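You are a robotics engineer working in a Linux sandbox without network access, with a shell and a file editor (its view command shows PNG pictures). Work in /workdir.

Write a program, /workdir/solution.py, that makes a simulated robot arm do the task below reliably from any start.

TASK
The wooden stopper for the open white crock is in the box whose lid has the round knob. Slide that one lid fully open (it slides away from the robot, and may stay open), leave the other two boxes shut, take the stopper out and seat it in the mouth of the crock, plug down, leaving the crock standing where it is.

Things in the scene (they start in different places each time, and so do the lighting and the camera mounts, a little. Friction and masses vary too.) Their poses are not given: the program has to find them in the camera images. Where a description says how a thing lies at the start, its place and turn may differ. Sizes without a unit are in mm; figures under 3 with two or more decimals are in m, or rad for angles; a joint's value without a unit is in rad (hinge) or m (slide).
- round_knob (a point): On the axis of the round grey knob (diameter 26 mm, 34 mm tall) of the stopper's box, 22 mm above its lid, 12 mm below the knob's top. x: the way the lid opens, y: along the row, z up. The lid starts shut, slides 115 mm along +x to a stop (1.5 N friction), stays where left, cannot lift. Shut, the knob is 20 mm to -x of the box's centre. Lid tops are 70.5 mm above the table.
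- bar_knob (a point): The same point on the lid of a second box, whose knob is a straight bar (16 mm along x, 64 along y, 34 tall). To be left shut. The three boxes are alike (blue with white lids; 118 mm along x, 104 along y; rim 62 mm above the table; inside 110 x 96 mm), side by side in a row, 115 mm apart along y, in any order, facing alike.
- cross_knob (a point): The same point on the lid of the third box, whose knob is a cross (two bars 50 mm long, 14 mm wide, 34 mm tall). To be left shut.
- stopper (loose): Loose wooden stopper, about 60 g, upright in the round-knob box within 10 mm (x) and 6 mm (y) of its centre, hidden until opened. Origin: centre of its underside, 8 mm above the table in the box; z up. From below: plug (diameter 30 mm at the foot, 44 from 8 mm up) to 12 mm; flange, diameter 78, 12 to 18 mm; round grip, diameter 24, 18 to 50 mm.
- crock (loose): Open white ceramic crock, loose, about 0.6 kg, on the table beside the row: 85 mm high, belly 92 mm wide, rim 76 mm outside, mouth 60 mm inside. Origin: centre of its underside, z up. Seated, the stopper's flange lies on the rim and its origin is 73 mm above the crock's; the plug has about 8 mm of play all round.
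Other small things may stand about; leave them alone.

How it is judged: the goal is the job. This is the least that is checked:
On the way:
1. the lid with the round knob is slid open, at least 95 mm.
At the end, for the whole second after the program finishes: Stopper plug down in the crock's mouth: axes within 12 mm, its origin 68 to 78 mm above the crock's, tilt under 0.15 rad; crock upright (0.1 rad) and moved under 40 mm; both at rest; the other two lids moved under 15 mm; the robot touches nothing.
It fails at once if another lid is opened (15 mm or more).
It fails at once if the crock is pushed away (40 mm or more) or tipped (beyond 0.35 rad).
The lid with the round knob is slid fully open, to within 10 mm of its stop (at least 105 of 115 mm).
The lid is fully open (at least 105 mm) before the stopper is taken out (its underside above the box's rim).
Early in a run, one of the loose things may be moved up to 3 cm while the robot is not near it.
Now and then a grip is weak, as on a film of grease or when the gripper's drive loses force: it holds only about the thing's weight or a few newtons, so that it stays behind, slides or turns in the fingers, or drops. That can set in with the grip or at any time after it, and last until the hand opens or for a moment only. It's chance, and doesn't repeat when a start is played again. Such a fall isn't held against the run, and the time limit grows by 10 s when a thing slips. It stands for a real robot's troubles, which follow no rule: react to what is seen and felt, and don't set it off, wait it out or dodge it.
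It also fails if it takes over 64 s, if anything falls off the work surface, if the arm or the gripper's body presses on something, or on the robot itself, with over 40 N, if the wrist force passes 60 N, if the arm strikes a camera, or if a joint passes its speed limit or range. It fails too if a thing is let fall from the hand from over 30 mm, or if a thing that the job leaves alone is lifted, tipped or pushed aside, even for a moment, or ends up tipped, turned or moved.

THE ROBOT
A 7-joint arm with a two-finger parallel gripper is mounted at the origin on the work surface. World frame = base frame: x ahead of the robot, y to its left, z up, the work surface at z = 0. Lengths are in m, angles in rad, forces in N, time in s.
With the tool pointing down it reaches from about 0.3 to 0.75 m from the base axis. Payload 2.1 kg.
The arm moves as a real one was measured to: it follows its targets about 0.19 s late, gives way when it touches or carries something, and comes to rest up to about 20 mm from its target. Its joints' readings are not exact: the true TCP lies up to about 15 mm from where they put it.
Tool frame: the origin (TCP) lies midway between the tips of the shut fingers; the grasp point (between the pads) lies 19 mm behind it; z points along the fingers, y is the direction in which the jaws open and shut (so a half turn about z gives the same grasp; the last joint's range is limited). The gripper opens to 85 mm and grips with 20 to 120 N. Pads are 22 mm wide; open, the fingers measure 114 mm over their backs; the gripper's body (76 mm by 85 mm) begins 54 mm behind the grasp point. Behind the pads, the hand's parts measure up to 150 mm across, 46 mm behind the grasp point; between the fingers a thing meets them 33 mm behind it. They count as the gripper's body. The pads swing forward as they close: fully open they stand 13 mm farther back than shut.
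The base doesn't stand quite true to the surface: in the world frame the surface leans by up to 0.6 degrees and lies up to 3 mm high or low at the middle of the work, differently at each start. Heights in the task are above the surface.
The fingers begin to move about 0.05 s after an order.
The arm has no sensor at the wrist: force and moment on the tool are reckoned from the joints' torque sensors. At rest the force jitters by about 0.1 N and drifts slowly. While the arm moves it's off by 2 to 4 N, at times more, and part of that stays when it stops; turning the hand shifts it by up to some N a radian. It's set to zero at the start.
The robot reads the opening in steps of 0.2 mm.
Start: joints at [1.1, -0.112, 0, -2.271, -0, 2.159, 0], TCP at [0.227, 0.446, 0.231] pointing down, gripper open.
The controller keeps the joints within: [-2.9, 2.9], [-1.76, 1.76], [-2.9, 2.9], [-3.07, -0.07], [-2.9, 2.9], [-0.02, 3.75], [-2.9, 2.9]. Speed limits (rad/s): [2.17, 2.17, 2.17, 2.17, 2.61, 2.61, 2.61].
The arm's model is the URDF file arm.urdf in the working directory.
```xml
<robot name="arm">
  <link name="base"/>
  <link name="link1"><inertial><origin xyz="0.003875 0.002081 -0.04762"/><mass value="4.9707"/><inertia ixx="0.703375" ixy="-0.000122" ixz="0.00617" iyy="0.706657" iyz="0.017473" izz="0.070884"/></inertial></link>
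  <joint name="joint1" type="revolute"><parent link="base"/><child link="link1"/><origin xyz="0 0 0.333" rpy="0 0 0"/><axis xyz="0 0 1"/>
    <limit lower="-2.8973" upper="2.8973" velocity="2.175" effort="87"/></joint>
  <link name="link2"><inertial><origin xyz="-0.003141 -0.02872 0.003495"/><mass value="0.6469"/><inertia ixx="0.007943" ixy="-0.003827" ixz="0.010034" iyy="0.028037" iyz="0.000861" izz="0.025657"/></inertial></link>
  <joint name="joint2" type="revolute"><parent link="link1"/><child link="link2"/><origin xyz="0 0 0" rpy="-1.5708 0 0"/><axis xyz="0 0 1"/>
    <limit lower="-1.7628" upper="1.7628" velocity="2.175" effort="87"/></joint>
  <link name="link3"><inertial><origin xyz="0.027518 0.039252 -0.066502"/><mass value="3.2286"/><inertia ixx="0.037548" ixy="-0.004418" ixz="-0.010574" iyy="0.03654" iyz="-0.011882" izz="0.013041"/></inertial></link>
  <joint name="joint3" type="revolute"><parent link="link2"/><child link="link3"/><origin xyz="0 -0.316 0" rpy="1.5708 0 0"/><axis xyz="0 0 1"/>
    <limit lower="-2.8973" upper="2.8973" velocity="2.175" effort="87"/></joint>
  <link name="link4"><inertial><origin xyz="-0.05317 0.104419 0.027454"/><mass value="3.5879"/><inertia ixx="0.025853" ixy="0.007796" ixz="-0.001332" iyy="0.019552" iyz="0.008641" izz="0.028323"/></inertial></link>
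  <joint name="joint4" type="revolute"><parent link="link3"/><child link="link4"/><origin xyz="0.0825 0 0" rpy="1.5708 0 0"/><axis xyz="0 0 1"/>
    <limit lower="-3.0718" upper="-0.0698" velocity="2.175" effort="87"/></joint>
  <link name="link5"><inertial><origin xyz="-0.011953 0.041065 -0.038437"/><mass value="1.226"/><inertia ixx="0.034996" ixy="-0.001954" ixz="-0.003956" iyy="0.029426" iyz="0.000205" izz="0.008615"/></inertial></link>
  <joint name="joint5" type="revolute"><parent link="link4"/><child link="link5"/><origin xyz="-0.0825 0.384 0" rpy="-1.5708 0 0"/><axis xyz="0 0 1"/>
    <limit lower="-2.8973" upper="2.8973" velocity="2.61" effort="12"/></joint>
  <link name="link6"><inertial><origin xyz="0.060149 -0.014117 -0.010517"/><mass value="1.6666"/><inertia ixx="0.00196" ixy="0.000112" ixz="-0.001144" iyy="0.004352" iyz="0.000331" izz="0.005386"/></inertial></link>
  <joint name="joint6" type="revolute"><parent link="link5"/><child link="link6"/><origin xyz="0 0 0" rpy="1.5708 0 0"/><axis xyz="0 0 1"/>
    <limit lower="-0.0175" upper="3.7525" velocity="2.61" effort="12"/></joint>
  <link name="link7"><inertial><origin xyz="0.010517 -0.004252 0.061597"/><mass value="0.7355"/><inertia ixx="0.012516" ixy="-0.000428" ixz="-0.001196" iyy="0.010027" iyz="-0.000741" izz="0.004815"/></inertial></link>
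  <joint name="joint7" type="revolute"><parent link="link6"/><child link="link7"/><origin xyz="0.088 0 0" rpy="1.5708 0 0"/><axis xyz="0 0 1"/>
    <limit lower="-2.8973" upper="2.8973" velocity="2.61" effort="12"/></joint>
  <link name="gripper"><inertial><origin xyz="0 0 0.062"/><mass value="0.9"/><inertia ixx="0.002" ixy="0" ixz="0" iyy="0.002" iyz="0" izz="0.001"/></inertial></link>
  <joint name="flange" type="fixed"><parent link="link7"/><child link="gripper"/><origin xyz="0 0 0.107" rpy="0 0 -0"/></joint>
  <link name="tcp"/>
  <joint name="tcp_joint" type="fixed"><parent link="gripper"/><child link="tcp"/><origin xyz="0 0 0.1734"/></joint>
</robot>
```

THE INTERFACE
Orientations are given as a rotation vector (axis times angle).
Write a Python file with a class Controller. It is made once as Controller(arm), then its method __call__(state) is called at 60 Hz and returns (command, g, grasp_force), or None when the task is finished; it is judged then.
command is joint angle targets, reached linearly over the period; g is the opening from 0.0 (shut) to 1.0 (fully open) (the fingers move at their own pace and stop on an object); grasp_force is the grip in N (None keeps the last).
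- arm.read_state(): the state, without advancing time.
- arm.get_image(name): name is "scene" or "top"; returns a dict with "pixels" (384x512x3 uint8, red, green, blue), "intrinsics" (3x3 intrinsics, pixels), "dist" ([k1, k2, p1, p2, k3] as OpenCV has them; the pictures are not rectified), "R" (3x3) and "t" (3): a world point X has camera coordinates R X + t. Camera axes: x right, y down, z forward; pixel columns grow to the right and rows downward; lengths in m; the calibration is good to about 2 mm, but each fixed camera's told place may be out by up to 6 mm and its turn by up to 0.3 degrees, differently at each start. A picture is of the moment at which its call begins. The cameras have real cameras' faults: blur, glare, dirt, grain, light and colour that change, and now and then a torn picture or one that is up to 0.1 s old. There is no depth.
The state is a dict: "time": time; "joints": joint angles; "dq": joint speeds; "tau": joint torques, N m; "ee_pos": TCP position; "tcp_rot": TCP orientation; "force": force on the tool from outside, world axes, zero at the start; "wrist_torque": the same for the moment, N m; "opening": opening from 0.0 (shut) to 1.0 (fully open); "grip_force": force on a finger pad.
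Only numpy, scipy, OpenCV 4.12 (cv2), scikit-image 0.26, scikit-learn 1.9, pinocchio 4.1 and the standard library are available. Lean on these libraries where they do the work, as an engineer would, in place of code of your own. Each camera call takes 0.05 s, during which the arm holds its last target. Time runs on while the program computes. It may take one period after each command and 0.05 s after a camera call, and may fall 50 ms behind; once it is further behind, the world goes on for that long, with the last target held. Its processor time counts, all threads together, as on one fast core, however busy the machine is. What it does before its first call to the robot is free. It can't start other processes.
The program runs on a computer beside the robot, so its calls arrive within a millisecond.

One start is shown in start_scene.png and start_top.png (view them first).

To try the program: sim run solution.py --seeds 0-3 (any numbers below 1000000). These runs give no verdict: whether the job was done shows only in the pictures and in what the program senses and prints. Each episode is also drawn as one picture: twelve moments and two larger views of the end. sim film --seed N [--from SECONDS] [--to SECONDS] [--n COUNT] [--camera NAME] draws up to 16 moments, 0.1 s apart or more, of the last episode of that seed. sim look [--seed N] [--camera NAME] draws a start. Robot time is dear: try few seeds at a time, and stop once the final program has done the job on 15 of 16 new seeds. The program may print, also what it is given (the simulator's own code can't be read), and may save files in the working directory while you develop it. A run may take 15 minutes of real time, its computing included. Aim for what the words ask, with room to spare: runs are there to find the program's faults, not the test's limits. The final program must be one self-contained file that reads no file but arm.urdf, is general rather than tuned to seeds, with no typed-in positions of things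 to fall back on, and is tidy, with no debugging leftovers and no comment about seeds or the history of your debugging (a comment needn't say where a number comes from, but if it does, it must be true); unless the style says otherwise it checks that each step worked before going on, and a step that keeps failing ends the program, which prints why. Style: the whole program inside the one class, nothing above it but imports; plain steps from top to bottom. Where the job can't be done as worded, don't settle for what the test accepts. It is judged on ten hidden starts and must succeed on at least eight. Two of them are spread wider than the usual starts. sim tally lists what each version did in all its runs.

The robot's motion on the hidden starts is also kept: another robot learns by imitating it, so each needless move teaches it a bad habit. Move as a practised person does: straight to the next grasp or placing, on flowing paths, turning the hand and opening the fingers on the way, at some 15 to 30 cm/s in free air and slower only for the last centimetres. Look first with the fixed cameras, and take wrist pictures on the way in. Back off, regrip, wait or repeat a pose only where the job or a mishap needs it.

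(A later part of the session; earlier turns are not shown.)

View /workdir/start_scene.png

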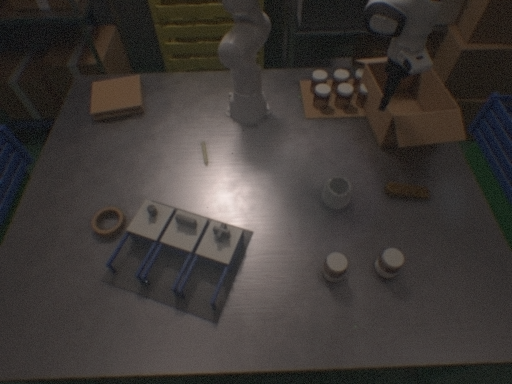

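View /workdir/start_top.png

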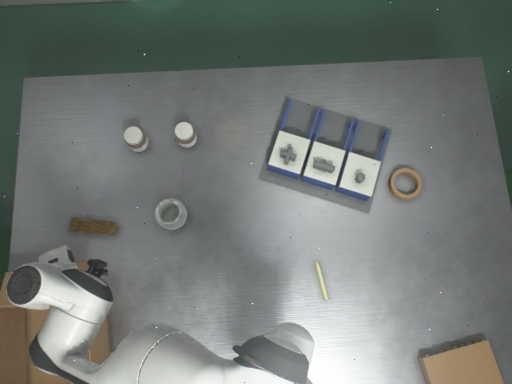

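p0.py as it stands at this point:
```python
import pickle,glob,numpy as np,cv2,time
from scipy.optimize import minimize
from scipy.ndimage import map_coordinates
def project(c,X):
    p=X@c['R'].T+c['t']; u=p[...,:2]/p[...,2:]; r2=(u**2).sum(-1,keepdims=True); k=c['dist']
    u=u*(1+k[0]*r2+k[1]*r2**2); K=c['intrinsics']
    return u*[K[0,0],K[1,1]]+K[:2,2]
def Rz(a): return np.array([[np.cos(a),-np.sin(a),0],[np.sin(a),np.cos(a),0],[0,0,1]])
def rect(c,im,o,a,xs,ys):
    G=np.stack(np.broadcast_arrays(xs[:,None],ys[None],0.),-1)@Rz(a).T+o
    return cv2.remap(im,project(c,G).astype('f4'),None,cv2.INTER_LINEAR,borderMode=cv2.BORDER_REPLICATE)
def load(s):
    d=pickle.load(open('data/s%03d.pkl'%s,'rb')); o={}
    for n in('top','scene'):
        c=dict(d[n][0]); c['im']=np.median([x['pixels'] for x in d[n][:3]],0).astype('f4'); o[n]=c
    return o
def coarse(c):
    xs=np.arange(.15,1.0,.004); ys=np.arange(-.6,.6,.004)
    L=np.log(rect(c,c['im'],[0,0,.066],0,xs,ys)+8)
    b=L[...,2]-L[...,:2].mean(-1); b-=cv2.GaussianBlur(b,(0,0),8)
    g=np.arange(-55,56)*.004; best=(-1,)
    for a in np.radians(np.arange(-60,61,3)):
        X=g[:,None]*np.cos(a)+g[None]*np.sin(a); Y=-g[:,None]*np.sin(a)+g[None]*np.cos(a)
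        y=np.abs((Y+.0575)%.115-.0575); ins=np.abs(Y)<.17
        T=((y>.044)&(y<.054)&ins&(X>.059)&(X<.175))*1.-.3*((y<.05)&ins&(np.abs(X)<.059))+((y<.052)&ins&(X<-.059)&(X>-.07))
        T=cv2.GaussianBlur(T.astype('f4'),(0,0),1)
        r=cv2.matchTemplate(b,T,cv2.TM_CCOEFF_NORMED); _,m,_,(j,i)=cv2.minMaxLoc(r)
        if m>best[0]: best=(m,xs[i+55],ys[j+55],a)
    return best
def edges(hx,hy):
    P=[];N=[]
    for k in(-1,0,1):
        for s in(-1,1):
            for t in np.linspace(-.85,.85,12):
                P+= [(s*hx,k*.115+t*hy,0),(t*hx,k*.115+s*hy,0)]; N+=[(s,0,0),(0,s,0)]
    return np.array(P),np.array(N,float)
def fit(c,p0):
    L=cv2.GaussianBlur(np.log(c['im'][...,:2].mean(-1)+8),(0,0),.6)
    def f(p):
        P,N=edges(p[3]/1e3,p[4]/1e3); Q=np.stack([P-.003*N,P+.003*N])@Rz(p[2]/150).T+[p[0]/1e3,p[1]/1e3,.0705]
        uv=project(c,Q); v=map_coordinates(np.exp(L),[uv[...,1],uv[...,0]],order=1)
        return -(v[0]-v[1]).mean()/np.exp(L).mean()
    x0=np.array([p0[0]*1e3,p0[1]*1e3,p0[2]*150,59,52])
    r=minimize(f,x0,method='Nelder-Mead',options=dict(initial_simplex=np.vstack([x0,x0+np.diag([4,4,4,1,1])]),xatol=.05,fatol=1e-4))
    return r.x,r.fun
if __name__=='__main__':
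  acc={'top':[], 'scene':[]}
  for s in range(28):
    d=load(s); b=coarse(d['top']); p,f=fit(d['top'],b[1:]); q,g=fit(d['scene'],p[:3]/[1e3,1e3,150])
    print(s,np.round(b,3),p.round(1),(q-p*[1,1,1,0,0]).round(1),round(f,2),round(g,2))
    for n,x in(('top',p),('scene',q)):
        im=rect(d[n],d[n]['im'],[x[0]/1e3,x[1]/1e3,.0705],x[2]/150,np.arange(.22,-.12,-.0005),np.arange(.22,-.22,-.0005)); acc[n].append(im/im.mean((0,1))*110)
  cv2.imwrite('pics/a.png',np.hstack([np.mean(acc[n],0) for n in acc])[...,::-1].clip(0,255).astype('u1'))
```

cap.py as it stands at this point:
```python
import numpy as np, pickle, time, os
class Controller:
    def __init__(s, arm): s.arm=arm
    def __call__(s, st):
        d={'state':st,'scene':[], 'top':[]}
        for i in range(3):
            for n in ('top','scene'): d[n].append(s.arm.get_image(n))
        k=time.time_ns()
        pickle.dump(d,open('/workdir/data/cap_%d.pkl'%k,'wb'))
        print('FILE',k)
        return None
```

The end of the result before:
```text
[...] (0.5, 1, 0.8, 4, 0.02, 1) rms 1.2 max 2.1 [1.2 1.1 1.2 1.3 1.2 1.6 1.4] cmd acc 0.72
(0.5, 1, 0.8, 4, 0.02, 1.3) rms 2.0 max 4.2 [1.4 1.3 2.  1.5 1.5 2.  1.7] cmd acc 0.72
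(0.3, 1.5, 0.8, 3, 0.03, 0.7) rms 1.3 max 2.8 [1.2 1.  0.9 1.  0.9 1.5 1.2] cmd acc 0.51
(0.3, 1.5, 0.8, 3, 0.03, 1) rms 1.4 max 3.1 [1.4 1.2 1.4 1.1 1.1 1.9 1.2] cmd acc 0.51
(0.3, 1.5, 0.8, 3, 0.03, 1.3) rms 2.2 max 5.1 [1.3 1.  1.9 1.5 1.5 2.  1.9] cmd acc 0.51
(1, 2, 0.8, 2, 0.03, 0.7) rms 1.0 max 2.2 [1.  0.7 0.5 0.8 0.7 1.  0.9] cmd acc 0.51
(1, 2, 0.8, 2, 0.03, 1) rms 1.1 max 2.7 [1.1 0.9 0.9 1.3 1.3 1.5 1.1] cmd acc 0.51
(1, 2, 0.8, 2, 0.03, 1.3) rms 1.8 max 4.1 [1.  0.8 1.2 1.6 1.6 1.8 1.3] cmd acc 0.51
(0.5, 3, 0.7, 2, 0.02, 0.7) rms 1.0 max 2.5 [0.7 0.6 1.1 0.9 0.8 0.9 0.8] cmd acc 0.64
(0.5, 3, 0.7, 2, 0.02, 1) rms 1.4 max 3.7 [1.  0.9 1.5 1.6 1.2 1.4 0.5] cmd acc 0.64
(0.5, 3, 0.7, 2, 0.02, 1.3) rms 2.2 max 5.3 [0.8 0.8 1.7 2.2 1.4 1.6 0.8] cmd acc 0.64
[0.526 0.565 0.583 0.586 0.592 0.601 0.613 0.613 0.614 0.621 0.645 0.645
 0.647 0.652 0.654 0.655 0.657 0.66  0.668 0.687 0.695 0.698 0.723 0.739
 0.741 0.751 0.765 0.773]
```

```bash
cd /workdir; cat > h0.py <<'E'
from p0 import *
import pinocchio as pin
def parts(opening):
    half=.0425*opening
    a=np.arcsin((half-.0055)/.0575)
    knuckle=np.array([.0132+.0575*np.sin(a),-.1017+.0575*np.cos(a)])
    heel=knuckle+[.018,-.0065]
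    b=.70-a-.13
    elbow=np.array([.0306+.0318*np.cos(b),-.1077+.0318*np.sin(b)])
    pad=np.array([half+.004,knuckle[1]+.007])
    return [((.0132,-.1017),knuckle,.005,.0175),((.0306,-.1077),elbow,.006,.010),(elbow,heel,.005,.0135),(heel,knuckle,.006,.0135),(knuckle,knuckle+[0,.018],.005,.009),(pad,pad+[0,.0375],.004,.011),((0,-.13),(0,-.09),.036,.02)]
def hulls(opening):
    out=[]
    for p,q,t,w in parts(opening):
        p,q=np.array(p),np.array(q); n=(q-p)[::-1]*[1,-1]; n*=t/np.linalg.norm(n)
        for s in(1,-1): out.append([[x,s*v[0],v[1]] for x in(-w,w) for v in(p+n,p-n,q+n,q-n)])
    return np.array(out)
Z=4
def find(c,im,st,bg=None):
    R=pin.exp3(st['tcp_rot']); p=st['ee_pos']
    uv=project(c,hulls(st['opening'])@R.T+p); lo=np.floor(uv.min((0,1))).astype(int)-3; hi=np.ceil(uv.max((0,1))).astype(int)+4
    M=np.zeros(((hi-lo)*Z)[::-1],'u1')
    for h in uv: cv2.fillConvexPoly(M,cv2.convexHull(np.round(((h-lo+.5)*Z-.5)*16).astype('i4')),255,cv2.LINE_8,4)
    T=cv2.GaussianBlur(M.astype('f4'),(0,0),Z*.8)
    G=np.stack(np.meshgrid(np.arange(M.shape[1]),np.arange(M.shape[0])),-1)/Z+lo
    # mask off what lies behind the knuckles
    ends=project(c,np.array([[0,-.07,-.085],[0,.07,-.085]])@R.T+p); n=(ends[1]-ends[0])[::-1]*[1,-1]; n*=np.sign(n[1])
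    W=(((G-ends[0])@n>0)&(cv2.dilate(M,np.ones((6*Z+1,)*2))>0)).astype('f4')
    S=10; I=im.mean(-1)
    if bg is not None: I=(I+3)/(cv2.GaussianBlur(bg.mean(-1),(0,0),.7)+3)
    I=cv2.resize(I[lo[1]-S:hi[1]+S,lo[0]-S:hi[0]+S].astype('f4'),None,fx=Z,fy=Z,interpolation=cv2.INTER_LINEAR)
    I=np.minimum(I,1.) if bg is not None else I
    r=cv2.matchTemplate(-I,T,cv2.TM_CCOEFF_NORMED,mask=W); _,m,_,loc=cv2.minMaxLoc(r)
    V=cv2.resize(im[lo[1]-S:hi[1]+S,lo[0]-S:hi[0]+S],None,fx=Z*2,fy=Z*2,interpolation=cv2.INTER_CUBIC); V=((V.clip(0)/V.max())**.7*255).astype('u1'); V0=V.copy()
    cs,_=cv2.findContours(cv2.resize(M*(W>0),None,fx=2,fy=2),cv2.RETR_LIST,cv2.CHAIN_APPROX_NONE); cv2.drawContours(V,cs,-1,(0,255,0),1,offset=(loc[0]*2,loc[1]*2))
    return np.array(loc)/Z-S,m,np.vstack([cv2.resize(V0,(600,500)),cv2.resize(V,(600,500))])
if __name__=='__main__':
  t=[]
  for f in sorted(glob.glob('log/exp1*')):
    log,ims,info=pickle.load(open(f,'rb'))
    for st,I in ims[:2]:
        im=np.mean([x['pixels'] for x in I[1:]],0)
        t0=time.time(); d,m,V=find(I[1],im,st,info[3]['scene']['im']); print(d,m,time.time()-t0,find(I[1],im,st)[:2]); t.append(V)
  cv2.imwrite('pics/a.png',np.hstack(t)[...,::-1])
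E
python3 h0.py
```

View /workdir/pics/a.png

```text
[3. 0.] 0.9024758338928223 0.0781397819519043 (array([3.  , 0.25]), 0.8886792063713074)
[2.75 0.  ] 0.8417751789093018 0.050620079040527344 (array([3., 0.]), 0.7943605780601501)
[1.75 0.25] 0.8349371552467346 0.0507960319519043 (array([1.5, 0.5]), 0.8424326777458191)
[1.5 0.5] 0.820976972579956 0.04893946647644043 (array([1.5 , 0.75]), 0.7669569253921509)
```

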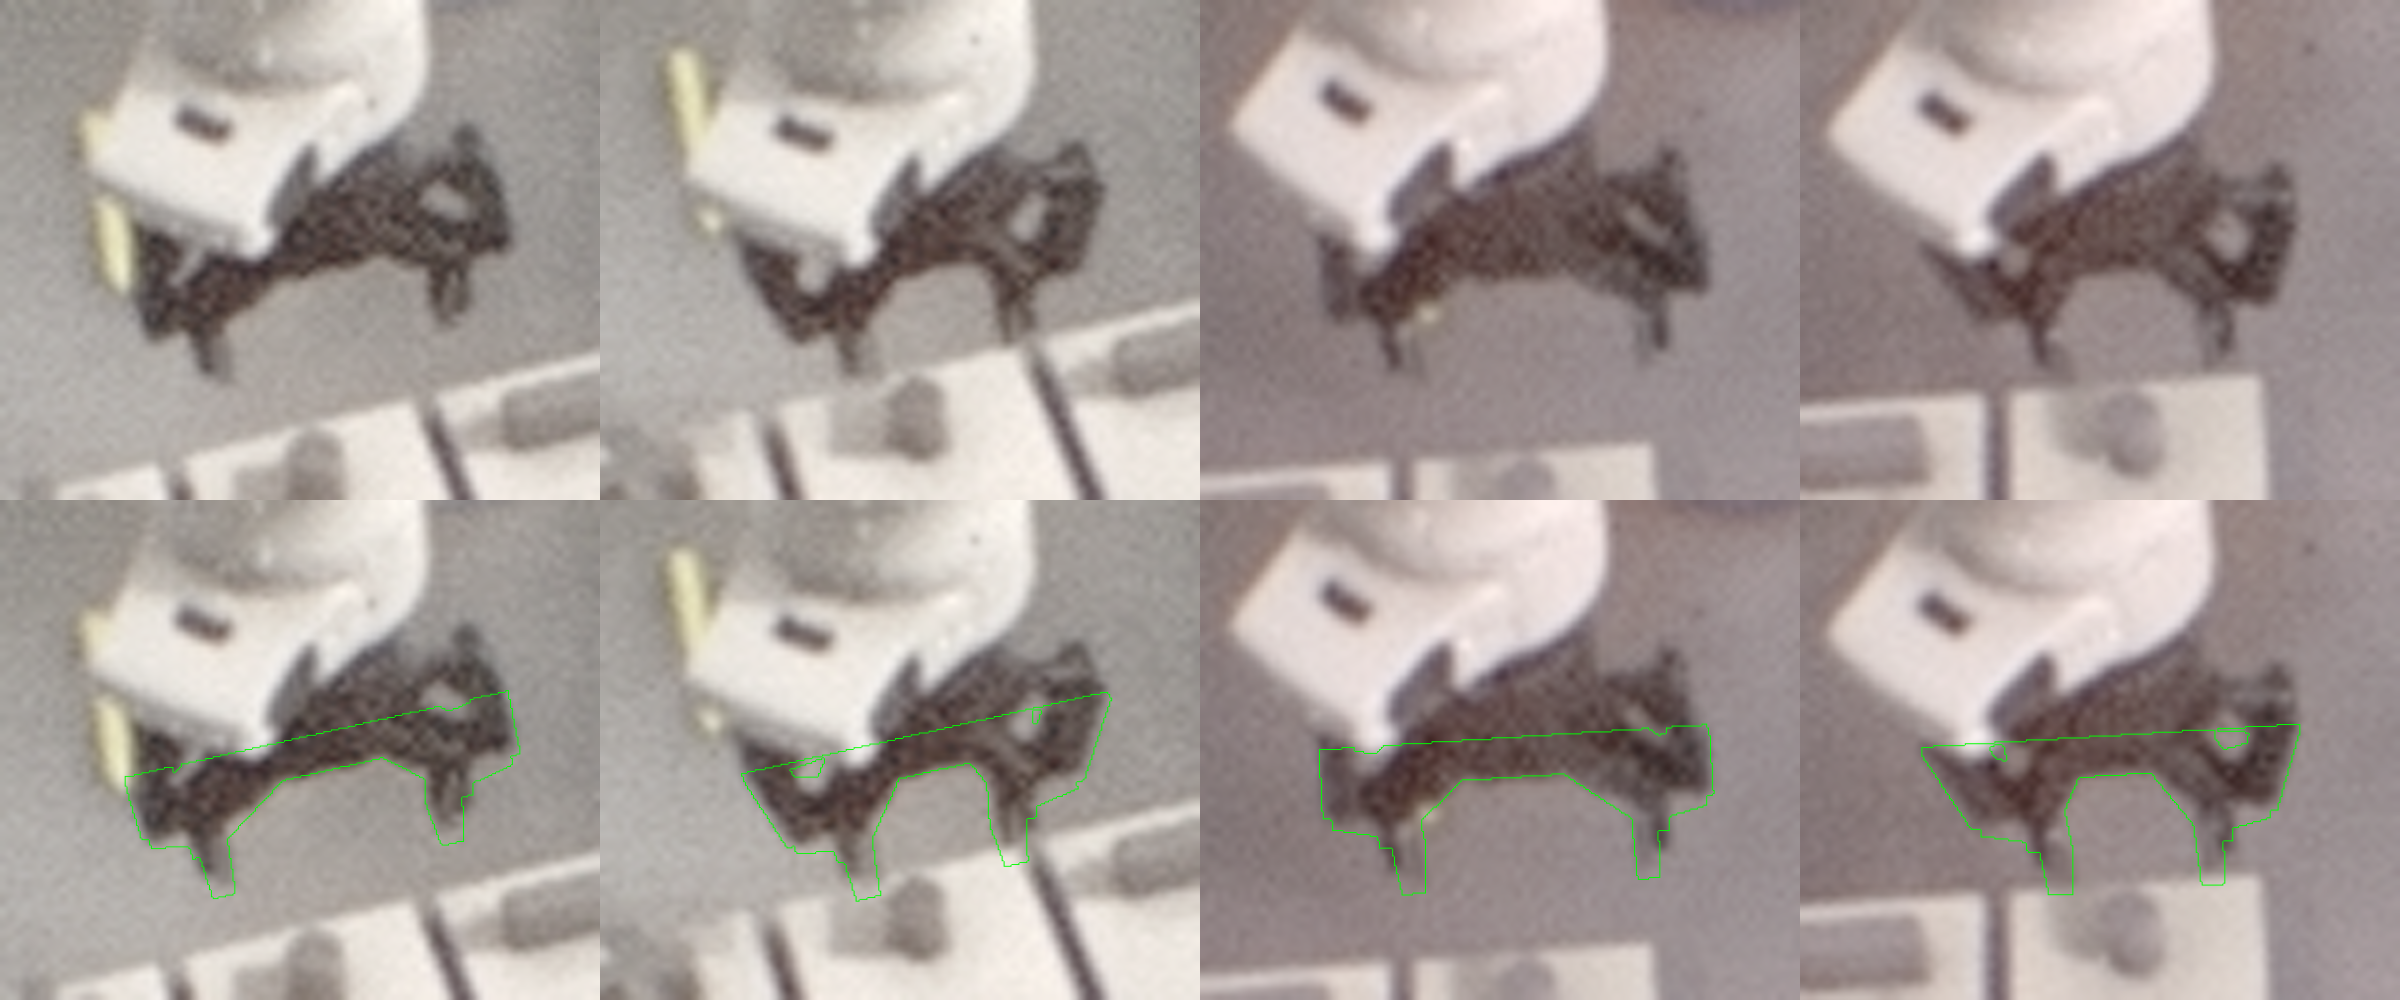

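```bash
cd /workdir; cat > solution.py <<'E'
import itertools

import cv2
import numpy as np
import pinocchio as pin
from scipy.ndimage import map_coordinates
from scipy.optimize import minimize


class Controller:
    """Slides the round-knob lid open and seats the stopper from that box in the crock.

    The job is the generator run(), which is resumed once per control period. The hand's path is
    a sum of overlapping smooth strokes, so a correction seen on the way blends into the motion.
    A pose is (x, y, z, yaw, lean) of the TCP; lean tips the fingers outward about the jaw axis.
    """

    # The things (m).
    PITCH, LID_TOP, LID_HALF, TRAVEL = 0.115, 0.0705, (0.059, 0.052), 0.115
    KNOB_X, KNOB_TOP, KNOB_WIDTH = -0.020, 0.1045, 0.026
    BOX_FLOOR, GRIP_WIDTH = 0.008, 0.024
    RIM, SEAT = 0.085, 0.073

    # The motion (m, s, N).
    SPEED, STROKE, JAW_GAP, GRIP_FORCE = 0.28, 0.085, 0.046, 40.0
    KNOB_GRASP = 0.083      # TCP above the table when holding the knob
    STOPPER_GRASP = 0.028   # TCP above the stopper's underside when holding it
    CARRY = 0.120           # the carried stopper's underside above the table
    TRIES = 3

    # The arm's response: delay, joint and Cartesian impedance, joint friction, steady load.
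    DELAY = 0.09
    JOINT_K, JOINT_D = np.diag([40, 30, 50, 25, 35, 25, 10.0]), np.diag([4, 6, 5, 5, 3, 2, 1.0])
    TOOL_K, TOOL_D = np.diag([400] * 3 + [15.0] * 3), np.diag([37] * 3 + [2.0] * 3)
    FRICTION = np.array([0.9, 1.0, 0.8, 1.05, 0.6, 0.42, 0.41])
    LOAD = np.array([0, -1.0, 0, 0.8, 0, 0.4, 0])

    class Failure(Exception):
        """A step that could not be done; the text says why."""

    def __init__(self, arm):
        self.arm = arm
        self.model = pin.buildModelFromUrdf("arm.urdf")
        self.data = self.model.createData()
        self.tcp_frame = self.model.getFrameId("tcp")
        self.flange_frame = self.model.getFrameId("gripper")
        self.state = arm.read_state()
        self.q = np.array(self.state["joints"])
        heading = pin.exp3(np.array(self.state["tcp_rot"]))[:, 0]
        self.base = np.r_[self.state["ee_pos"], np.arctan2(heading[1], heading[0]), 0.0]
        self.strokes = []
        self.load = self.LOAD.copy()
        self.touching = False
        self.gap = self.STROKE
        self.offset = np.zeros(3)   # where the TCP is seen, less where the joints put it
        self.camera_shift = {"top": np.zeros(3), "scene": np.zeros(3)}
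        self.job = self.run()

    def __call__(self, state):
        self.state = state
        try:
            next(self.job)
        except StopIteration:
            return None
        except self.Failure as reason:
            print(f"Stopped: {reason}")
            return None
        return self.track(), self.gap / self.STROKE, self.GRIP_FORCE

    # ------------------------------------------------------------------ the job

    def run(self):
        yield from self.survey()
        yield from self.open_lid()
        yield from self.pick_stopper()
        yield from self.carry_stopper()
        yield from self.seat_stopper()

    def survey(self):
        """Find the row, the round knob's box and the crock, and make the two cameras agree."""
        for _ in range(self.TRIES):
            views = [self.picture(name, 3) for name in ("top", "scene")]
            rough, score = self.find_row(views[0])
            rows = [self.fit_row(view, rough) for view in views]
            box, margin = self.find_round_knob(views, rows)
            if score > 0.35 and margin > 0.15:
                break
            yield
        else:
            raise self.Failure("the box with the round knob cannot be made out")
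        row = np.mean(rows, axis=0)
        for view, seen in zip(views, rows):
            self.camera_shift[view["name"]] = np.r_[seen[:2] - row[:2], 0.0]
            view["t"] = view["t"] + view["R"] @ self.camera_shift[view["name"]]
        self.backdrop = cv2.GaussianBlur(views[1]["grey"], (0, 0), 0.7)
        self.yaw, self.axes = row[2], self.turn(row[2])
        self.row = np.r_[row[:2], 0.0]
        self.box = self.row + self.axes @ [0, (box - 1) * self.PITCH, 0]
        self.crock = self.find_crock(views, np.array([0.5, 0.0]), (0.35, 0.6))
        if self.crock is None:
            raise self.Failure("the crock cannot be made out")
        yield

    def open_lid(self):
        """Grip the round knob and slide its lid to the stop."""
        stop = self.in_box(self.KNOB_X + self.TRAVEL, 0, self.KNOB_GRASP)
        lean = np.clip(2.5 * (np.hypot(*stop[:2]) - 0.72), 0, 0.35)
        opened = 0.0
        for _ in range(self.TRIES):
            knob = self.in_box(self.KNOB_X + opened, 0, self.KNOB_GRASP)
            self.gap = self.JAW_GAP
            arrival = self.travel(knob[:2], self.KNOB_TOP + 0.035, self.yaw, lean)
            yield from self.wait(arrival - 0.55)
            yield from self.sight_hand()
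            self.aim(0.5, xy=knob[:2])
            if not (yield from self.descend(knob[2], 0.85)):
                yield from self.wait(self.aim(0.6, z=self.KNOB_TOP + 0.035))
                continue
            if (yield from self.grip(self.KNOB_WIDTH)):
                push = self.axes[:2, 0] * (self.TRAVEL - opened + 0.005)
                end = self.aim(0.5 + 6 * (self.TRAVEL - opened), xy=self.tcp()[:2] + push)
                yield from self.wait(end + 0.1)
            opened = self.lid_travel(self.picture("scene"))
            yield from self.release()
            if opened > self.TRAVEL - 0.007:
                return
        raise self.Failure(f"the lid will not open; it stands at {opened * 1000:.0f} mm")

    def pick_stopper(self):
        self.aim(0.5, z=self.LID_TOP + 0.03)
        arrival = self.aim(0.95, xy=self.box[:2], lean=0.0)
        yield from self.wait(arrival - 0.2)
        found = []
        for _ in range(3):
            found.append(self.find_stopper(self.picture("scene"), self.in_box(0, 0, self.BOX_FLOOR), 0.03))
            yield from self.wait(self.now() + 0.03)
        self.stopper = np.median([f[0] for f in found], axis=0)
        local = self.axes.T @ (self.stopper - self.box)
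        self.aim(0.5, xy=self.in_box(local[0], np.clip(local[1], -0.005, 0.005), 0)[:2])
        if not (yield from self.descend(self.stopper[2] + self.STOPPER_GRASP, 0.95)):
            raise self.Failure("blocked")
        if not (yield from self.grip(self.GRIP_WIDTH)):
            raise self.Failure("missed")
        self.held = self.stopper - self.tcp()
        self.held -= self.axes[:, 1] * (self.held @ self.axes[:, 1])

    def carry_stopper(self):
        self.recheck_crock()
        self.touching = False
        self.aim(0.5, xy=(self.box - self.held)[:2], delay=0.1)
        end = self.aim(0.95, z=self.CARRY - self.held[2])
        yield from self.wait(end - 0.35)
        arrival = self.travel((self.crock - self.held)[:2])
        yield from self.wait(arrival - 0.75)
        self.recheck_crock()
        self.aim(0.6, xy=(self.crock - self.held)[:2])
        yield from self.wait(arrival - 0.3)
        found = []
        for _ in range(3):
            view = self.picture("scene")
            found.append(self.find_stopper(view, view["tcp"] + self.held, 0.025)[0] - view["tcp"])
            yield from self.wait(self.now() + 0.03)
        self.held = np.median(found, axis=0)

    def seat_stopper(self):
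        self.aim(0.45, xy=(self.crock - self.held)[:2])
        self.aim(0.8, z=self.RIM + 0.005 - self.held[2])
        end = self.aim(1.0, z=self.SEAT - 0.008 - self.held[2], delay=0.45)
        yield from self.wait(self.now() + 0.6)
        self.touching = True
        rest = self.state["force"][2]
        yield from self.wait(end + 0.15, lambda: self.state["force"][2] - rest > 4)
        self.halt()
        yield from self.release()
        yield from self.wait(self.aim(0.7, z=self.tcp()[2] + 0.06) + 0.1)
        self.find_stopper(self.picture("scene"), np.r_[self.crock[:2], self.SEAT], 0.025)

    # ------------------------------------------------------------------ small actions

    def sight_hand(self):
        """Measure, on the way in, how far the hand is from where the joints put it."""
        seen = []
        for _ in range(4 * self.TRIES):
            offset, score = self.find_hand(self.picture("scene"))
            if score > 0.5:
                seen.append(offset)
            if len(seen) == 3:
                self.offset = np.median(seen, axis=0)
                return
            yield from self.wait(self.now() + 0.06)
        raise self.Failure("the hand cannot be made out in the scene camera")

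    def recheck_crock(self):
        """Follow the crock if it has been moved."""
        crock = self.find_crock([self.picture("scene")], self.crock[:2], (0.04, 0.04))
        if crock is not None:
            self.crock = crock

    def descend(self, z, duration):
        """Lower the hand; False if it met something first."""
        rest = self.state["force"][2]
        end = self.aim(duration, z=z)
        if (yield from self.wait(end - 0.05, lambda: self.state["force"][2] - rest > 7)):
            return True
        self.halt()
        return self.tcp()[2] < z + 0.012

    def grip(self, width):
        """Shut the fingers; True if they stopped on something of this width."""
        self.gap = 0.0
        yield from self.wait(self.now() + 0.15)
        self.touching = True
        yield from self.wait(self.now() + 0.8, lambda: self.state["grip_force"] > 10)
        yield from self.wait(self.now() + 0.08)
        return abs(self.opening() - width) < 0.004

    def release(self):
        """Take the pressure off and open the fingers."""
        self.gap = self.JAW_GAP
        here = self.tcp()
        self.aim(0.2, xy=here[:2], z=here[2])
        yield from self.wait(self.now() + 0.6, lambda: self.opening() > self.JAW_GAP - 0.008)
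        self.touching = False

    def wait(self, until, interrupt=lambda: False):
        """Let the motion run until a time; False if the interrupt came first."""
        while self.now() < until:
            yield
            if interrupt():
                return False
        return True

    # ------------------------------------------------------------------ motion

    def now(self):
        return self.state["time"]

    def tcp(self):
        return self.state["ee_pos"] + self.offset

    def opening(self):
        return self.state["opening"] * self.STROKE

    def in_box(self, x, y, z):
        return self.box + self.axes @ [x, y, z]

    @staticmethod
    def turn(yaw, lean=0.0):
        return pin.rpy.rpyToMatrix(0.0, -float(lean), float(yaw))

    def aim(self, duration, xy=None, z=None, yaw=None, lean=None, delay=0.0):
        """Add a stroke that brings the named coordinates to new values; returns when it ends."""
        goal = self.pose_at(np.inf) + np.r_[self.offset, 0, 0]
        step = np.zeros(5)
        for index, value in ((slice(0, 2), xy), (2, z), (3, yaw), (4, lean)):
            if value is not None:
                step[index] = value - goal[index]
        self.strokes.append((self.now() + delay, duration, step))
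        return self.now() + delay + duration

    def travel(self, xy, z=None, yaw=None, lean=None):
        """Cross free air, rising early or sinking late; returns the time of arrival."""
        duration = 0.7 + np.linalg.norm(xy - self.tcp()[:2]) / self.SPEED
        if z is not None:
            sinking = z < self.tcp()[2]
            self.aim(0.6 * duration, z=z, delay=0.45 * duration if sinking else 0.0)
        return self.aim(duration, xy=xy, yaw=yaw, lean=lean)

    def halt(self):
        """Drop the planned strokes and brake."""
        now = self.now()
        pose = self.pose_at(now)
        step = (pose - self.pose_at(now - 0.01)) / 0.01 * 0.12
        self.base, self.strokes = pose - step / 2, [(now - 0.12, 0.24, step)]

    def pose_at(self, time):
        """The planned pose. A stroke speeds up smoothly, cruises if it is long, and slows down."""
        pose = self.base.copy()
        for start, duration, step in self.strokes:
            t = time - start
            if t >= duration:
                pose += step
            elif t > 0:
                ramp = min(duration / 2, 0.7)
                up, down = min(t / ramp, 1.0), max((t - duration) / ramp + 1, 0.0)
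                covered = ramp * (up**3 - up**4 / 2 - down**3 + down**4 / 2) + max(t - ramp, 0.0)
                pose += step * covered / (duration - ramp)
        return pose

    def joints_for(self, pose):
        """Inverse kinematics from the last solution, with the third joint kept at zero."""
        rotation = self.turn(pose[3], pose[4]) @ np.diag([1.0, -1, -1])
        q = self.q
        for _ in range(3):
            jacobian = pin.computeFrameJacobian(
                self.model, self.data, q, self.tcp_frame, pin.LOCAL_WORLD_ALIGNED)
            placed = pin.updateFramePlacement(self.model, self.data, self.tcp_frame)
            error = np.r_[pose[:3] - placed.translation, pin.log3(rotation @ placed.rotation.T), -q[2]]
            a = np.vstack([jacobian, np.eye(7)[2]])
            q = q + np.linalg.solve(a.T @ a + 1e-4 * np.eye(7), a.T @ error)
        return q

    def track(self):
        """Joint targets that make the soft, late arm follow the planned pose."""
        h = 0.03
        due, before, q, after = (
            self.joints_for(self.pose_at(self.now() + dt)) for dt in (-self.DELAY, -h, 0, h))
        self.q = q
        speed, acceleration = (after - before) / (2 * h), (after - 2 * q + before) / h**2
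        error = due - self.state["joints"]
        jacobian = pin.computeFrameJacobian(
            self.model, self.data, q, self.flange_frame, pin.LOCAL_WORLD_ALIGNED)
        stiffness = self.JOINT_K + jacobian.T @ self.TOOL_K @ jacobian
        damping = self.JOINT_D + jacobian.T @ self.TOOL_D @ jacobian
        inertia = pin.crba(self.model, self.data, q)
        if not self.touching:
            self.load = np.clip(self.load + 2 / 60 * stiffness @ error, self.LOAD - 2, self.LOAD + 2)
        torque = damping @ speed + inertia @ acceleration + self.load
        torque += 0.8 * self.FRICTION * np.tanh((speed + 2 * error) / 0.03)
        command = q + 0.8 * error + np.linalg.solve(stiffness, torque)
        return np.clip(command, self.model.lowerPositionLimit + 0.05, self.model.upperPositionLimit - 0.05)

    # ------------------------------------------------------------------ cameras

    def picture(self, name, count=1):
        """A picture (the median of several) with its calibration and the hand's pose at the time."""
        state = self.arm.read_state()
        shots = [self.arm.get_image(name) for _ in range(count)]
        self.state = self.arm.read_state()
        view = dict(shots[0], name=name, tcp=state["ee_pos"] + self.offset,
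                    hand=pin.exp3(np.array(state["tcp_rot"])), gap=state["opening"] * self.STROKE)
        view["t"] = view["t"] + view["R"] @ self.camera_shift[name]
        view["rgb"] = np.sort([shot["pixels"] for shot in shots], axis=0)[count // 2].astype(np.float32)
        view["grey"] = cv2.cvtColor(view["rgb"], cv2.COLOR_RGB2GRAY)
        return view

    @staticmethod
    def project(view, points):
        p = points @ view["R"].T + view["t"]
        p = p[..., :2] / p[..., 2:]
        r2 = p[..., :1] ** 2 + p[..., 1:] ** 2
        k, (k1, k2, _, _, k3) = view["intrinsics"], view["dist"]
        return p * (1 + r2 * (k1 + r2 * (k2 + r2 * k3))) * [k[0, 0], k[1, 1]] + k[:2, 2]

    @staticmethod
    def eye(view):
        return -view["R"].T @ view["t"]

    def rectify(self, view, image, origin, yaw, xs, ys):
        """The image as it lies on a level plane through origin; rows go along x, columns along y."""
        grid = np.stack(np.broadcast_arrays(xs[:, None], ys[None], 0.0), axis=-1)
        pixels = self.project(view, grid @ self.turn(yaw).T + origin).astype(np.float32)
        return cv2.remap(image, pixels, None, cv2.INTER_LINEAR, borderMode=cv2.BORDER_REPLICATE)

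    def draw(self, view, solids, corner, shape):
        """How much of each pixel of a window convex solids (given by their corners) cover."""
        canvas = np.zeros((4 * shape[0], 4 * shape[1]), np.uint8)
        for solid in solids:
            outline = ((self.project(view, solid) - corner + 0.5) * 4 - 0.5) * 16
            cv2.fillConvexPoly(canvas, cv2.convexHull(np.round(outline).astype(np.int32)), 255, shift=4)
        return cv2.resize(canvas, shape[::-1], interpolation=cv2.INTER_AREA).astype(np.float32) / 255

    @staticmethod
    def peak(scores):
        """Row and column of the best score, to a fraction of a cell, and that score."""
        i, j = np.unravel_index(np.argmax(scores), scores.shape)
        fine = np.mgrid[-1:1.01:0.1, -1:1.01:0.1].reshape(2, -1)
        patch = np.pad(scores, 3, mode="edge")[i:i + 7, j:j + 7]
        return [i, j] + fine[:, np.argmax(map_coordinates(patch, fine + 3, mode="nearest"))], scores[i, j]

    def match(self, view, feature, solids, hidden_by, carried, reach):
        """Pixel shift at which solids best explain the high values of a feature image, and the
        correlation there. hidden_by are occluders fixed in the world; carried move with the solids."""
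        outline = self.project(view, np.concatenate(solids))
        corner = np.floor(outline.min(axis=0)).astype(int) - 4
        width, height = np.ceil(outline.max(axis=0)).astype(int) + 5 - corner
        cover = self.draw(view, solids, corner, (height, width))
        template = cv2.GaussianBlur(cover, (0, 0), 0.8)
        weight = cv2.dilate(cover, cv2.getStructuringElement(cv2.MORPH_ELLIPSE, (9, 9)))
        weight *= 1 - self.draw(view, carried, corner, cover.shape)
        size = (int(width + 2 * reach), int(height + 2 * reach))
        window = cv2.getRectSubPix(feature, size, tuple(corner + (np.array([width, height]) - 1) / 2))
        window -= window.mean()
        clear = 1 - cv2.dilate(self.draw(view, hidden_by, corner - reach, window.shape), np.ones((3, 3)))

        def mean(image, pattern):
            return cv2.matchTemplate(clear * image, weight * pattern, cv2.TM_CCORR) / area

        area = cv2.matchTemplate(clear, weight, cv2.TM_CCORR) + 1
        seen, drawn = mean(window, 1), mean(1, template)
        spread = (mean(window**2, 1) - seen**2) * (mean(1, template**2) - drawn**2)
        scores = (mean(window, template) - seen * drawn) / np.sqrt(np.maximum(spread, 1e-9))
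        cell, score = self.peak(np.where(area > 0.2 * weight.sum(), scores, 0))
        return cell[::-1] - reach, score

    def lift(self, view, point, shift, normal):
        """The move of a point, square to normal, that shifts its image by so many pixels."""
        move = np.zeros(3)
        target = self.project(view, point) + shift
        for _ in range(2):
            here = self.project(view, point + move)
            slope = (self.project(view, point + move + 1e-3 * np.eye(3)) - here).T / 1e-3
            move += np.linalg.solve(np.vstack([slope, normal]), np.r_[target - here, 0])
        return move

    # ------------------------------------------------------------------ finding things

    def find_row(self, view):
        """Rough (x, y, yaw) of the row from its blue rails and walls, and the match's score."""
        xs, ys = np.arange(0.05, 1.05, 0.004), np.arange(-0.7, 0.7, 0.004)
        colour = np.log(self.rectify(view, view["rgb"], [0, 0, 0.066], 0, xs, ys) + 8)
        blue = colour[..., 2] - colour[..., :2].mean(axis=-1)
        blue -= cv2.GaussianBlur(blue, (0, 0), 8)
        u, v = np.mgrid[-55:56, -55:56] * 0.004
        best = (-1, None)
        for yaw in np.radians(np.arange(-75, 76, 3)):
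            x, y = u * np.cos(yaw) + v * np.sin(yaw), v * np.cos(yaw) - u * np.sin(yaw)
            side = np.abs((y + self.PITCH / 2) % self.PITCH - self.PITCH / 2)
            rails = (side > 0.044) & (side < 0.054) & (x > 0.059) & (x < 0.175)
            walls = (side < 0.052) & (x < -0.059) & (x > -0.070)
            lids = (side < 0.050) & (np.abs(x) < 0.059)
            template = ((rails | walls) - 0.3 * lids) * (np.abs(y) < 1.5 * self.PITCH)
            template = cv2.GaussianBlur(template.astype(np.float32), (0, 0), 1)
            _, score, _, (j, i) = cv2.minMaxLoc(cv2.matchTemplate(blue, template, cv2.TM_CCOEFF_NORMED))
            if score > best[0]:
                best = (score, np.array([xs[i + 55], ys[j + 55], yaw]))
        return best[1], best[0]

    def fit_row(self, view, rough):
        """(x, y, yaw) of the row that puts the lids' outlines on the sharpest edges."""
        (hx, hy), pairs = self.LID_HALF, []
        for box, side, t in itertools.product((-1, 0, 1), (-1, 1), np.linspace(-0.85, 0.85, 14)):
            y = box * self.PITCH
            pairs.append([(t * hx, y + side * (hy + d), 0) for d in (-0.003, 0.003)])
            if side > 0 or view["name"] == "top":
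                pairs.append([(side * (hx + d), y + t * hy, 0) for d in (-0.003, 0.003)])
        pairs = np.array(pairs)
        white = cv2.GaussianBlur(view["rgb"][..., :2].mean(axis=-1), (0, 0), 0.6)

        def cost(p):
            pixels = self.project(view, pairs @ self.turn(p[2]).T + [p[0], p[1], self.LID_TOP])
            inside, outside = map_coordinates(white, pixels.T[::-1], order=1)
            return np.mean(outside - inside)

        steps = np.arange(-0.024, 0.025, 0.004)
        start = min((rough + [dx, dy, 0] for dx in steps for dy in steps), key=cost)
        simplex = np.vstack([start, start + np.diag([0.003, 0.003, 0.02])])
        return minimize(cost, start, method="Nelder-Mead",
                        options={"initial_simplex": simplex, "xatol": 2e-4, "fatol": 0.01}).x

    def find_round_knob(self, views, rows):
        """Which box (0 to 2 along the row) has the round knob, and by what margin."""
        xs, ys = np.arange(-0.05, 0.04, 0.002), np.arange(-0.046, 0.047, 0.002)
        fits = np.zeros((3, 3))
        for (view, row), box in itertools.product(zip(views, rows), range(3)):
            axes = self.turn(row[2])
            centre = np.r_[row[:2], self.LID_TOP] + axes @ [0, (box - 1) * self.PITCH, 0]
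            lid = self.rectify(view, view["grey"], centre, row[2], xs, ys)
            eye = axes.T @ (self.eye(view) - centre)
            up = np.linspace(0, self.KNOB_TOP - self.LID_TOP, 8)[:, None, None] / eye[2]
            x = np.abs(xs[:, None] * (1 - up) + eye[0] * up - self.KNOB_X)
            y = np.abs(ys[None] * (1 - up) + eye[1] * up)
            shapes = (np.hypot(x, y) < 0.013, (x < 0.008) & (y < 0.032),
                      (np.minimum(x, y) < 0.007) & (np.maximum(x, y) < 0.025))
            for kind, shape in enumerate(shapes):
                outline = cv2.GaussianBlur(shape.any(axis=0).astype(np.float32), (0, 0), 1)
                fits[box, kind] -= np.corrcoef(lid.ravel(), outline.ravel())[0, 1]
        best = np.full(3, -np.inf)
        for order in itertools.permutations(range(3)):
            best[order[0]] = max(best[order[0]], fits[order, range(3)].sum())
        return int(np.argmax(best)), np.diff(np.sort(best))[-1]

    def find_crock(self, views, near, reach):
        """The crock's origin from its bright rim round a darker mouth, or None. All the views vote;
        the last one gives the exact place."""
        xs, ys = (np.arange(-r - 0.046, r + 0.047, 0.002) for r in reach)
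        u, v = np.mgrid[-22:23, -22:23] * 0.002
        radius = np.hypot(u, v) + 1e-9
        mouth, rim = (np.exp(-0.5 * ((radius - r) / 0.0015) ** 2) for r in (0.030, 0.038))
        ring = (mouth / mouth.sum() - 0.5 * rim / rim.sum()) / radius
        maps = []
        for view in views:
            level = np.log(self.rectify(view, view["grey"], np.r_[near, self.RIM], 0, xs, ys) + 8)
            slopes = np.gradient(cv2.GaussianBlur(level, (0, 0), 0.8))
            steep = np.hypot(*slopes)
            steep += 2 * np.median(steep) + 1e-4
            maps.append(sum(cv2.matchTemplate(slope / steep, (ring * w).astype(np.float32), cv2.TM_CCORR)
                            for slope, w in zip(slopes, (u, v))))
        votes = np.mean([cv2.dilate(m, np.ones((7, 7))) for m in maps], axis=0)
        agreed = cv2.dilate((votes == votes.max()).astype(np.uint8), np.ones((7, 7)))
        cell, _ = self.peak(maps[-1] * agreed)
        if votes.max() < 0.5:
            return None
        return np.r_[near + [xs[22], ys[22]] + 0.002 * cell, 0.0]

    def hand_solids(self, view):
        """The gripper's dark links as bars, from its opening and pose in a view."""
        half = view["gap"] / 2
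        swing = np.arcsin((half - 0.0055) / 0.0575)
        root, crank = np.array([0.0132, -0.1017]), np.array([0.0306, -0.1077])
        knuckle = root + 0.0575 * np.array([np.sin(swing), np.cos(swing)])
        heel = knuckle + [0.018, -0.0065]
        elbow = crank + 0.0318 * np.array([np.cos(0.57 - swing), np.sin(0.57 - swing)])
        finger = np.array([half + 0.006, knuckle[1]])
        bars = [(root, knuckle, 0.005, 0.0175), (elbow, heel, 0.005, 0.0135), (heel, knuckle, 0.006, 0.0135),
                (finger, finger + [0, 0.034], 0.004, 0.009), (root * [0, 1], [0, -0.09], 0.036, 0.02)]
        solids = []
        for (a, b, thick, wide), side in itertools.product(bars, (-1, 1)):
            across = (b - a)[::-1] * [1, -1] * thick / np.linalg.norm(b - a)
            corners = [(x, side * y, z) for x in (-wide, wide)
                       for y, z in (a + across, a - across, b + across, b - across)]
            solids.append(corners @ view["hand"].T + view["tcp"])
        return solids

    def find_hand(self, view):
        """The TCP's offset across the line of sight, from the fingers' silhouette, and the score."""
        dark = -np.minimum((view["grey"] + 3) / (self.backdrop + 3), 1)
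        wrist = np.array(list(itertools.product((0, -0.05), (-0.12, 0.12), (-0.085, -0.2))))
        wrist = wrist @ view["hand"].T + view["tcp"]
        shift, score = self.match(view, dark, self.hand_solids(view), [], [wrist], 11)
        middle = view["tcp"] - 0.05 * view["hand"][:, 2]
        return self.offset + self.lift(view, middle, shift, middle - self.eye(view)), score

    def stopper_solids(self, origin):
        """Plug, flange and grip of an upright stopper."""
        angles = np.linspace(0, 2 * np.pi, 24, endpoint=False)
        circle = np.c_[np.cos(angles), np.sin(angles), np.zeros(24)]
        pieces = ((0.015, 0, 0.022, 0.012), (0.039, 0.012, 0.039, 0.018), (0.012, 0.018, 0.012, 0.050))
        return [np.vstack([r0 * circle + [0, 0, z0], r1 * circle + [0, 0, z1]]) + origin
                for r0, z0, r1, z1 in pieces]

    def lid_solid(self):
        """The open lid."""
        hx, hy = self.LID_HALF
        corners = itertools.product((self.TRAVEL - hx, self.TRAVEL + hx), (-hy, hy), (0.062, self.LID_TOP))
        return np.array([self.in_box(*corner) for corner in corners])

    def find_stopper(self, view, near, reach):
        """The origin of the upright, wood-coloured stopper at the height of near, and the score."""
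        red, _, blue = cv2.split(cv2.GaussianBlur(view["rgb"], (0, 0), 0.7))
        warm = (red - blue) / (red + blue + 20)
        hidden_by = self.hand_solids(view) + ([self.lid_solid()] if near[2] < 0.05 else [])
        shift, score = self.match(view, warm, self.stopper_solids(near), hidden_by, [], int(reach / 0.003))
        return near + self.lift(view, near + [0, 0, 0.018], shift, [0, 0, 1]), score

    def lid_travel(self, view):
        """How far the lid is open, from where its bright top ends."""
        xs, ys = np.arange(0.035, 0.205, 0.001), np.arange(-0.034, 0.035, 0.002)
        strip = self.rectify(view, view["grey"], self.in_box(0, 0, self.LID_TOP), self.yaw, xs, ys)
        drop = np.convolve(np.log(strip.mean(axis=1) + 8), np.r_[-np.ones(6), 0, np.ones(6)], "valid")
        return xs[6 + np.argmax(drop)] - self.LID_HALF[0]
E
cat > mkdev.py <<'E'
import sys
src=open('solution.py').read().replace('class Controller:','class Base:')
open('dev.py','w').write(src+'''

import pickle, time as _t
class Controller(Base):
    def __init__(s,arm):
        s.log=[]; s.ev=[]; s.views=[]; super().__init__(arm)
    def __call__(s,st):
        try: r=super().__call__(st)
        except Exception:
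            import traceback; print(traceback.format_exc()); r=None
        if r is None:
            k=_t.time_ns(); print('FILE',k)
            keep={a:b for a,b in s.__dict__.items() if a not in('arm','model','data','job')}
            pickle.dump(keep,open('/workdir/log/run_%d.pkl'%k,'wb'))
        else: s.log.append((s.state,r,s.pose_at(s.now()-s.DELAY),s.offset.copy()))
        return r
    def picture(s,*a):
        v=super().picture(*a); w={k:x for k,x in v.items() if k not in('grey','rgb')}; w['time']=s.now(); w['offset']=s.offset.copy()
        if len(a)>1: w['pixels']=v['rgb'].astype('u1')
        s.views.append(w); return v
def _f(x):
    if isinstance(x,(tuple,list)): return ' '.join(_f(y) for y in x)
    if isinstance(x,np.ndarray): return str(np.round(x*1000,1).tolist())
    return '%.3f'%x if isinstance(x,(float,np.floating)) else str(x)
def _wrap(n):
    f=getattr(Base,n)
    import inspect
    if inspect.isgeneratorfunction(f):
        def g(s,*a,**k):
            r=yield from f(s,*a,**k); s.ev.append((n,len(s.views)-1,a[:0],r,s.now())); print('%.2f'%s.now(),n,_f(r),'tcp',_f(s.tcp()),'F',np.round(s.state['force'],1),'gap %.1f'%(s.opening()*1e3)); return r
    else:
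        def g(s,*a,**k):
            r=f(s,*a,**k); s.ev.append((n,len(s.views)-1,a[1:],r,s.now())); print('%.2f'%s.now(),n,_f(r)); return r
    setattr(Controller,n,g)
for _n in 'survey find_round_knob find_crock find_hand find_stopper lid_travel descend grip release open_lid pick_stopper carry_stopper seat_stopper hang recover find_fallen'.split():
    if hasattr(Base,_n): _wrap(_n)
''')
E
cat > go.sh <<'E'
#!/bin/bash
cd /workdir; python3 mkdev.py; sim run dev.py --seeds $1 > last.log; python3 - <<'P'
import re,os
t=open('last.log').read()
for b in re.split(r'(?m)^(?=seed \d+: )',t):
    m=re.match(r'seed (\d+):.*?FILE (\d+)',b,re.S)
    if m: os.rename('log/run_%s.pkl'%m[2],'log/r%s.pkl'%m[1])
P
cat last.log
E
chmod +x go.sh
cat > off.py <<'E'
import pickle,numpy as np,cv2,time,importlib,sys
from solution import Controller
class Arm:
    def __init__(s,d): s.d=d; s.i=0
    def read_state(s): return s.d['state']
    def get_image(s,n): s.i+=1; return s.d[n][s.i%3]
if __name__=='__main__':
  cv2.setNumThreads(1)
  for k in range(28):
    c=Controller(Arm(pickle.load(open('data/s%03d.pkl'%k,'rb')))); t=time.process_time(); next(c.survey())
    print(k,c.box.round(4),round(c.yaw,3),c.crock.round(4),(c.camera_shift['scene']*2e3).round(1),round(time.process_time()-t,2))
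  t=time.process_time(); [c.track() for i in range(100)]; print((time.process_time()-t)*10,'ms')
E
python3 off.py
```

```text
0 [ 0.5933 -0.2162  0.    ] -0.446 [0.3882 0.2816 0.    ] [-9.9 -2.   0. ] 0.4
1 [ 0.4275 -0.0853  0.    ] 0.072 [0.3598 0.3212 0.    ] [11.3 -8.1  0. ] 0.38
2 [ 0.4755 -0.0453  0.    ] 0.279 [0.3866 0.3568 0.    ] [-3.4  5.   0. ] 0.38
3 [ 0.4632 -0.0977  0.    ] 0.042 [0.436  0.3422 0.    ] [6.2 5.2 0. ] 0.37
4 [ 0.5701 -0.3347  0.    ] 0.017 [0.4262 0.3512 0.    ] [ 2.4 -0.   0. ] 0.36
5 [ 0.5929 -0.1198  0.    ] 0.243 [0.371  0.3944 0.    ] [ 6.  -1.7  0. ] 0.46
6 [ 0.548  -0.0717  0.    ] 0.466 [0.3662 0.2178 0.    ] [4.7 2.6 0. ] 0.4
7 [ 0.5666 -0.0449  0.    ] -0.369 [0.4136 0.1626 0.    ] [-1.3  2.9  0. ] 0.39
8 [ 0.4762 -0.0542  0.    ] 0.166 [0.5084 0.2138 0.    ] [9.5 1.8 0. ] 0.4
9 [ 0.4793 -0.3128  0.    ] 0.16 [0.4536 0.3324 0.    ] [-5.7  2.2  0. ] 0.39
10 [ 0.6375 -0.076   0.    ] 0.275 [0.4882 0.2376 0.    ] [5.4 5.4 0. ] 0.4
11 [ 0.6008 -0.0954  0.    ] -0.715 [0.5336 0.2652 0.    ] [ 6.1 -3.2  0. ] 0.38
12 [ 0.4383 -0.2463  0.    ] 0.078 [0.5356 0.2912 0.    ] [ 6.4 -2.8  0. ] 0.37
13 [ 0.465  -0.2269  0.    ] -0.18 [0.4658 0.1956 0.    ] [-3.8 -1.9  0. ] 0.37
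14 [ 0.4956 -0.1957  0.    ] -0.258 [0.4074 0.3666 0.    ] [ 4.4 -1.5  0. ] 0.38
15 [ 0.5191 -0.1168  0.    ] 0.039 [0.4092 0.3756 0.    ] [ 6.9 -1.4  0. ] 0.39
16 [ 0.5379 -0.1729  0.    ] 0.293 [0.3984 0.2162 0.    ] [ 7.2 11.5  0. ] 0.38
17 [0.5115 0.0653 0.    ] -0.032 [0.5104 0.2598 0.    ] [13.  -6.2  0. ] 0.36
18 [0.5083 0.0066 0.    ] -0.458 [0.5726 0.3672 0.    ] [5.3 0.6 0. ] 0.37
19 [ 0.5202 -0.1802  0.    ] -0.184 [0.4772 0.1976 0.    ] [-5.7 -5.   0. ] 0.38
20 [ 0.4378 -0.1959  0.    ] -0.42 [0.372  0.2478 0.    ] [0.3 2.5 0. ] 0.4
21 [0.6738 0.082  0.    ] -0.402 [0.4468 0.2598 0.    ] [-6.3 -5.7  0. ] 0.38
22 [ 0.5939 -0.0352  0.    ] 0.248 [0.5544 0.3704 0.    ] [0.3 7.  0. ] 0.38
23 [ 0.4416 -0.0162  0.    ] 0.177 [0.4456 0.3704 0.    ] [-1.4  8.7  0. ] 0.37
24 [ 0.3803 -0.3124  0.    ] -0.056 [0.5264 0.3608 0.    ] [ 9.7 -7.6  0. ] 0.37
25 [ 0.5782 -0.1463  0.    ] -0.238 [0.4956 0.33   0.    ] [ 7.5 -4.   0. ] 0.37
26 [ 0.4417 -0.0232  0.    ] 0.451 [0.4744 0.377  0.    ] [14.4  5.4  0. ] 0.37
27 [ 0.5154 -0.1184  0.    ] -0.273 [0.3936 0.3598 0.    ] [2.  5.8 0. ] 0.4
0.9579443099999985 ms
```

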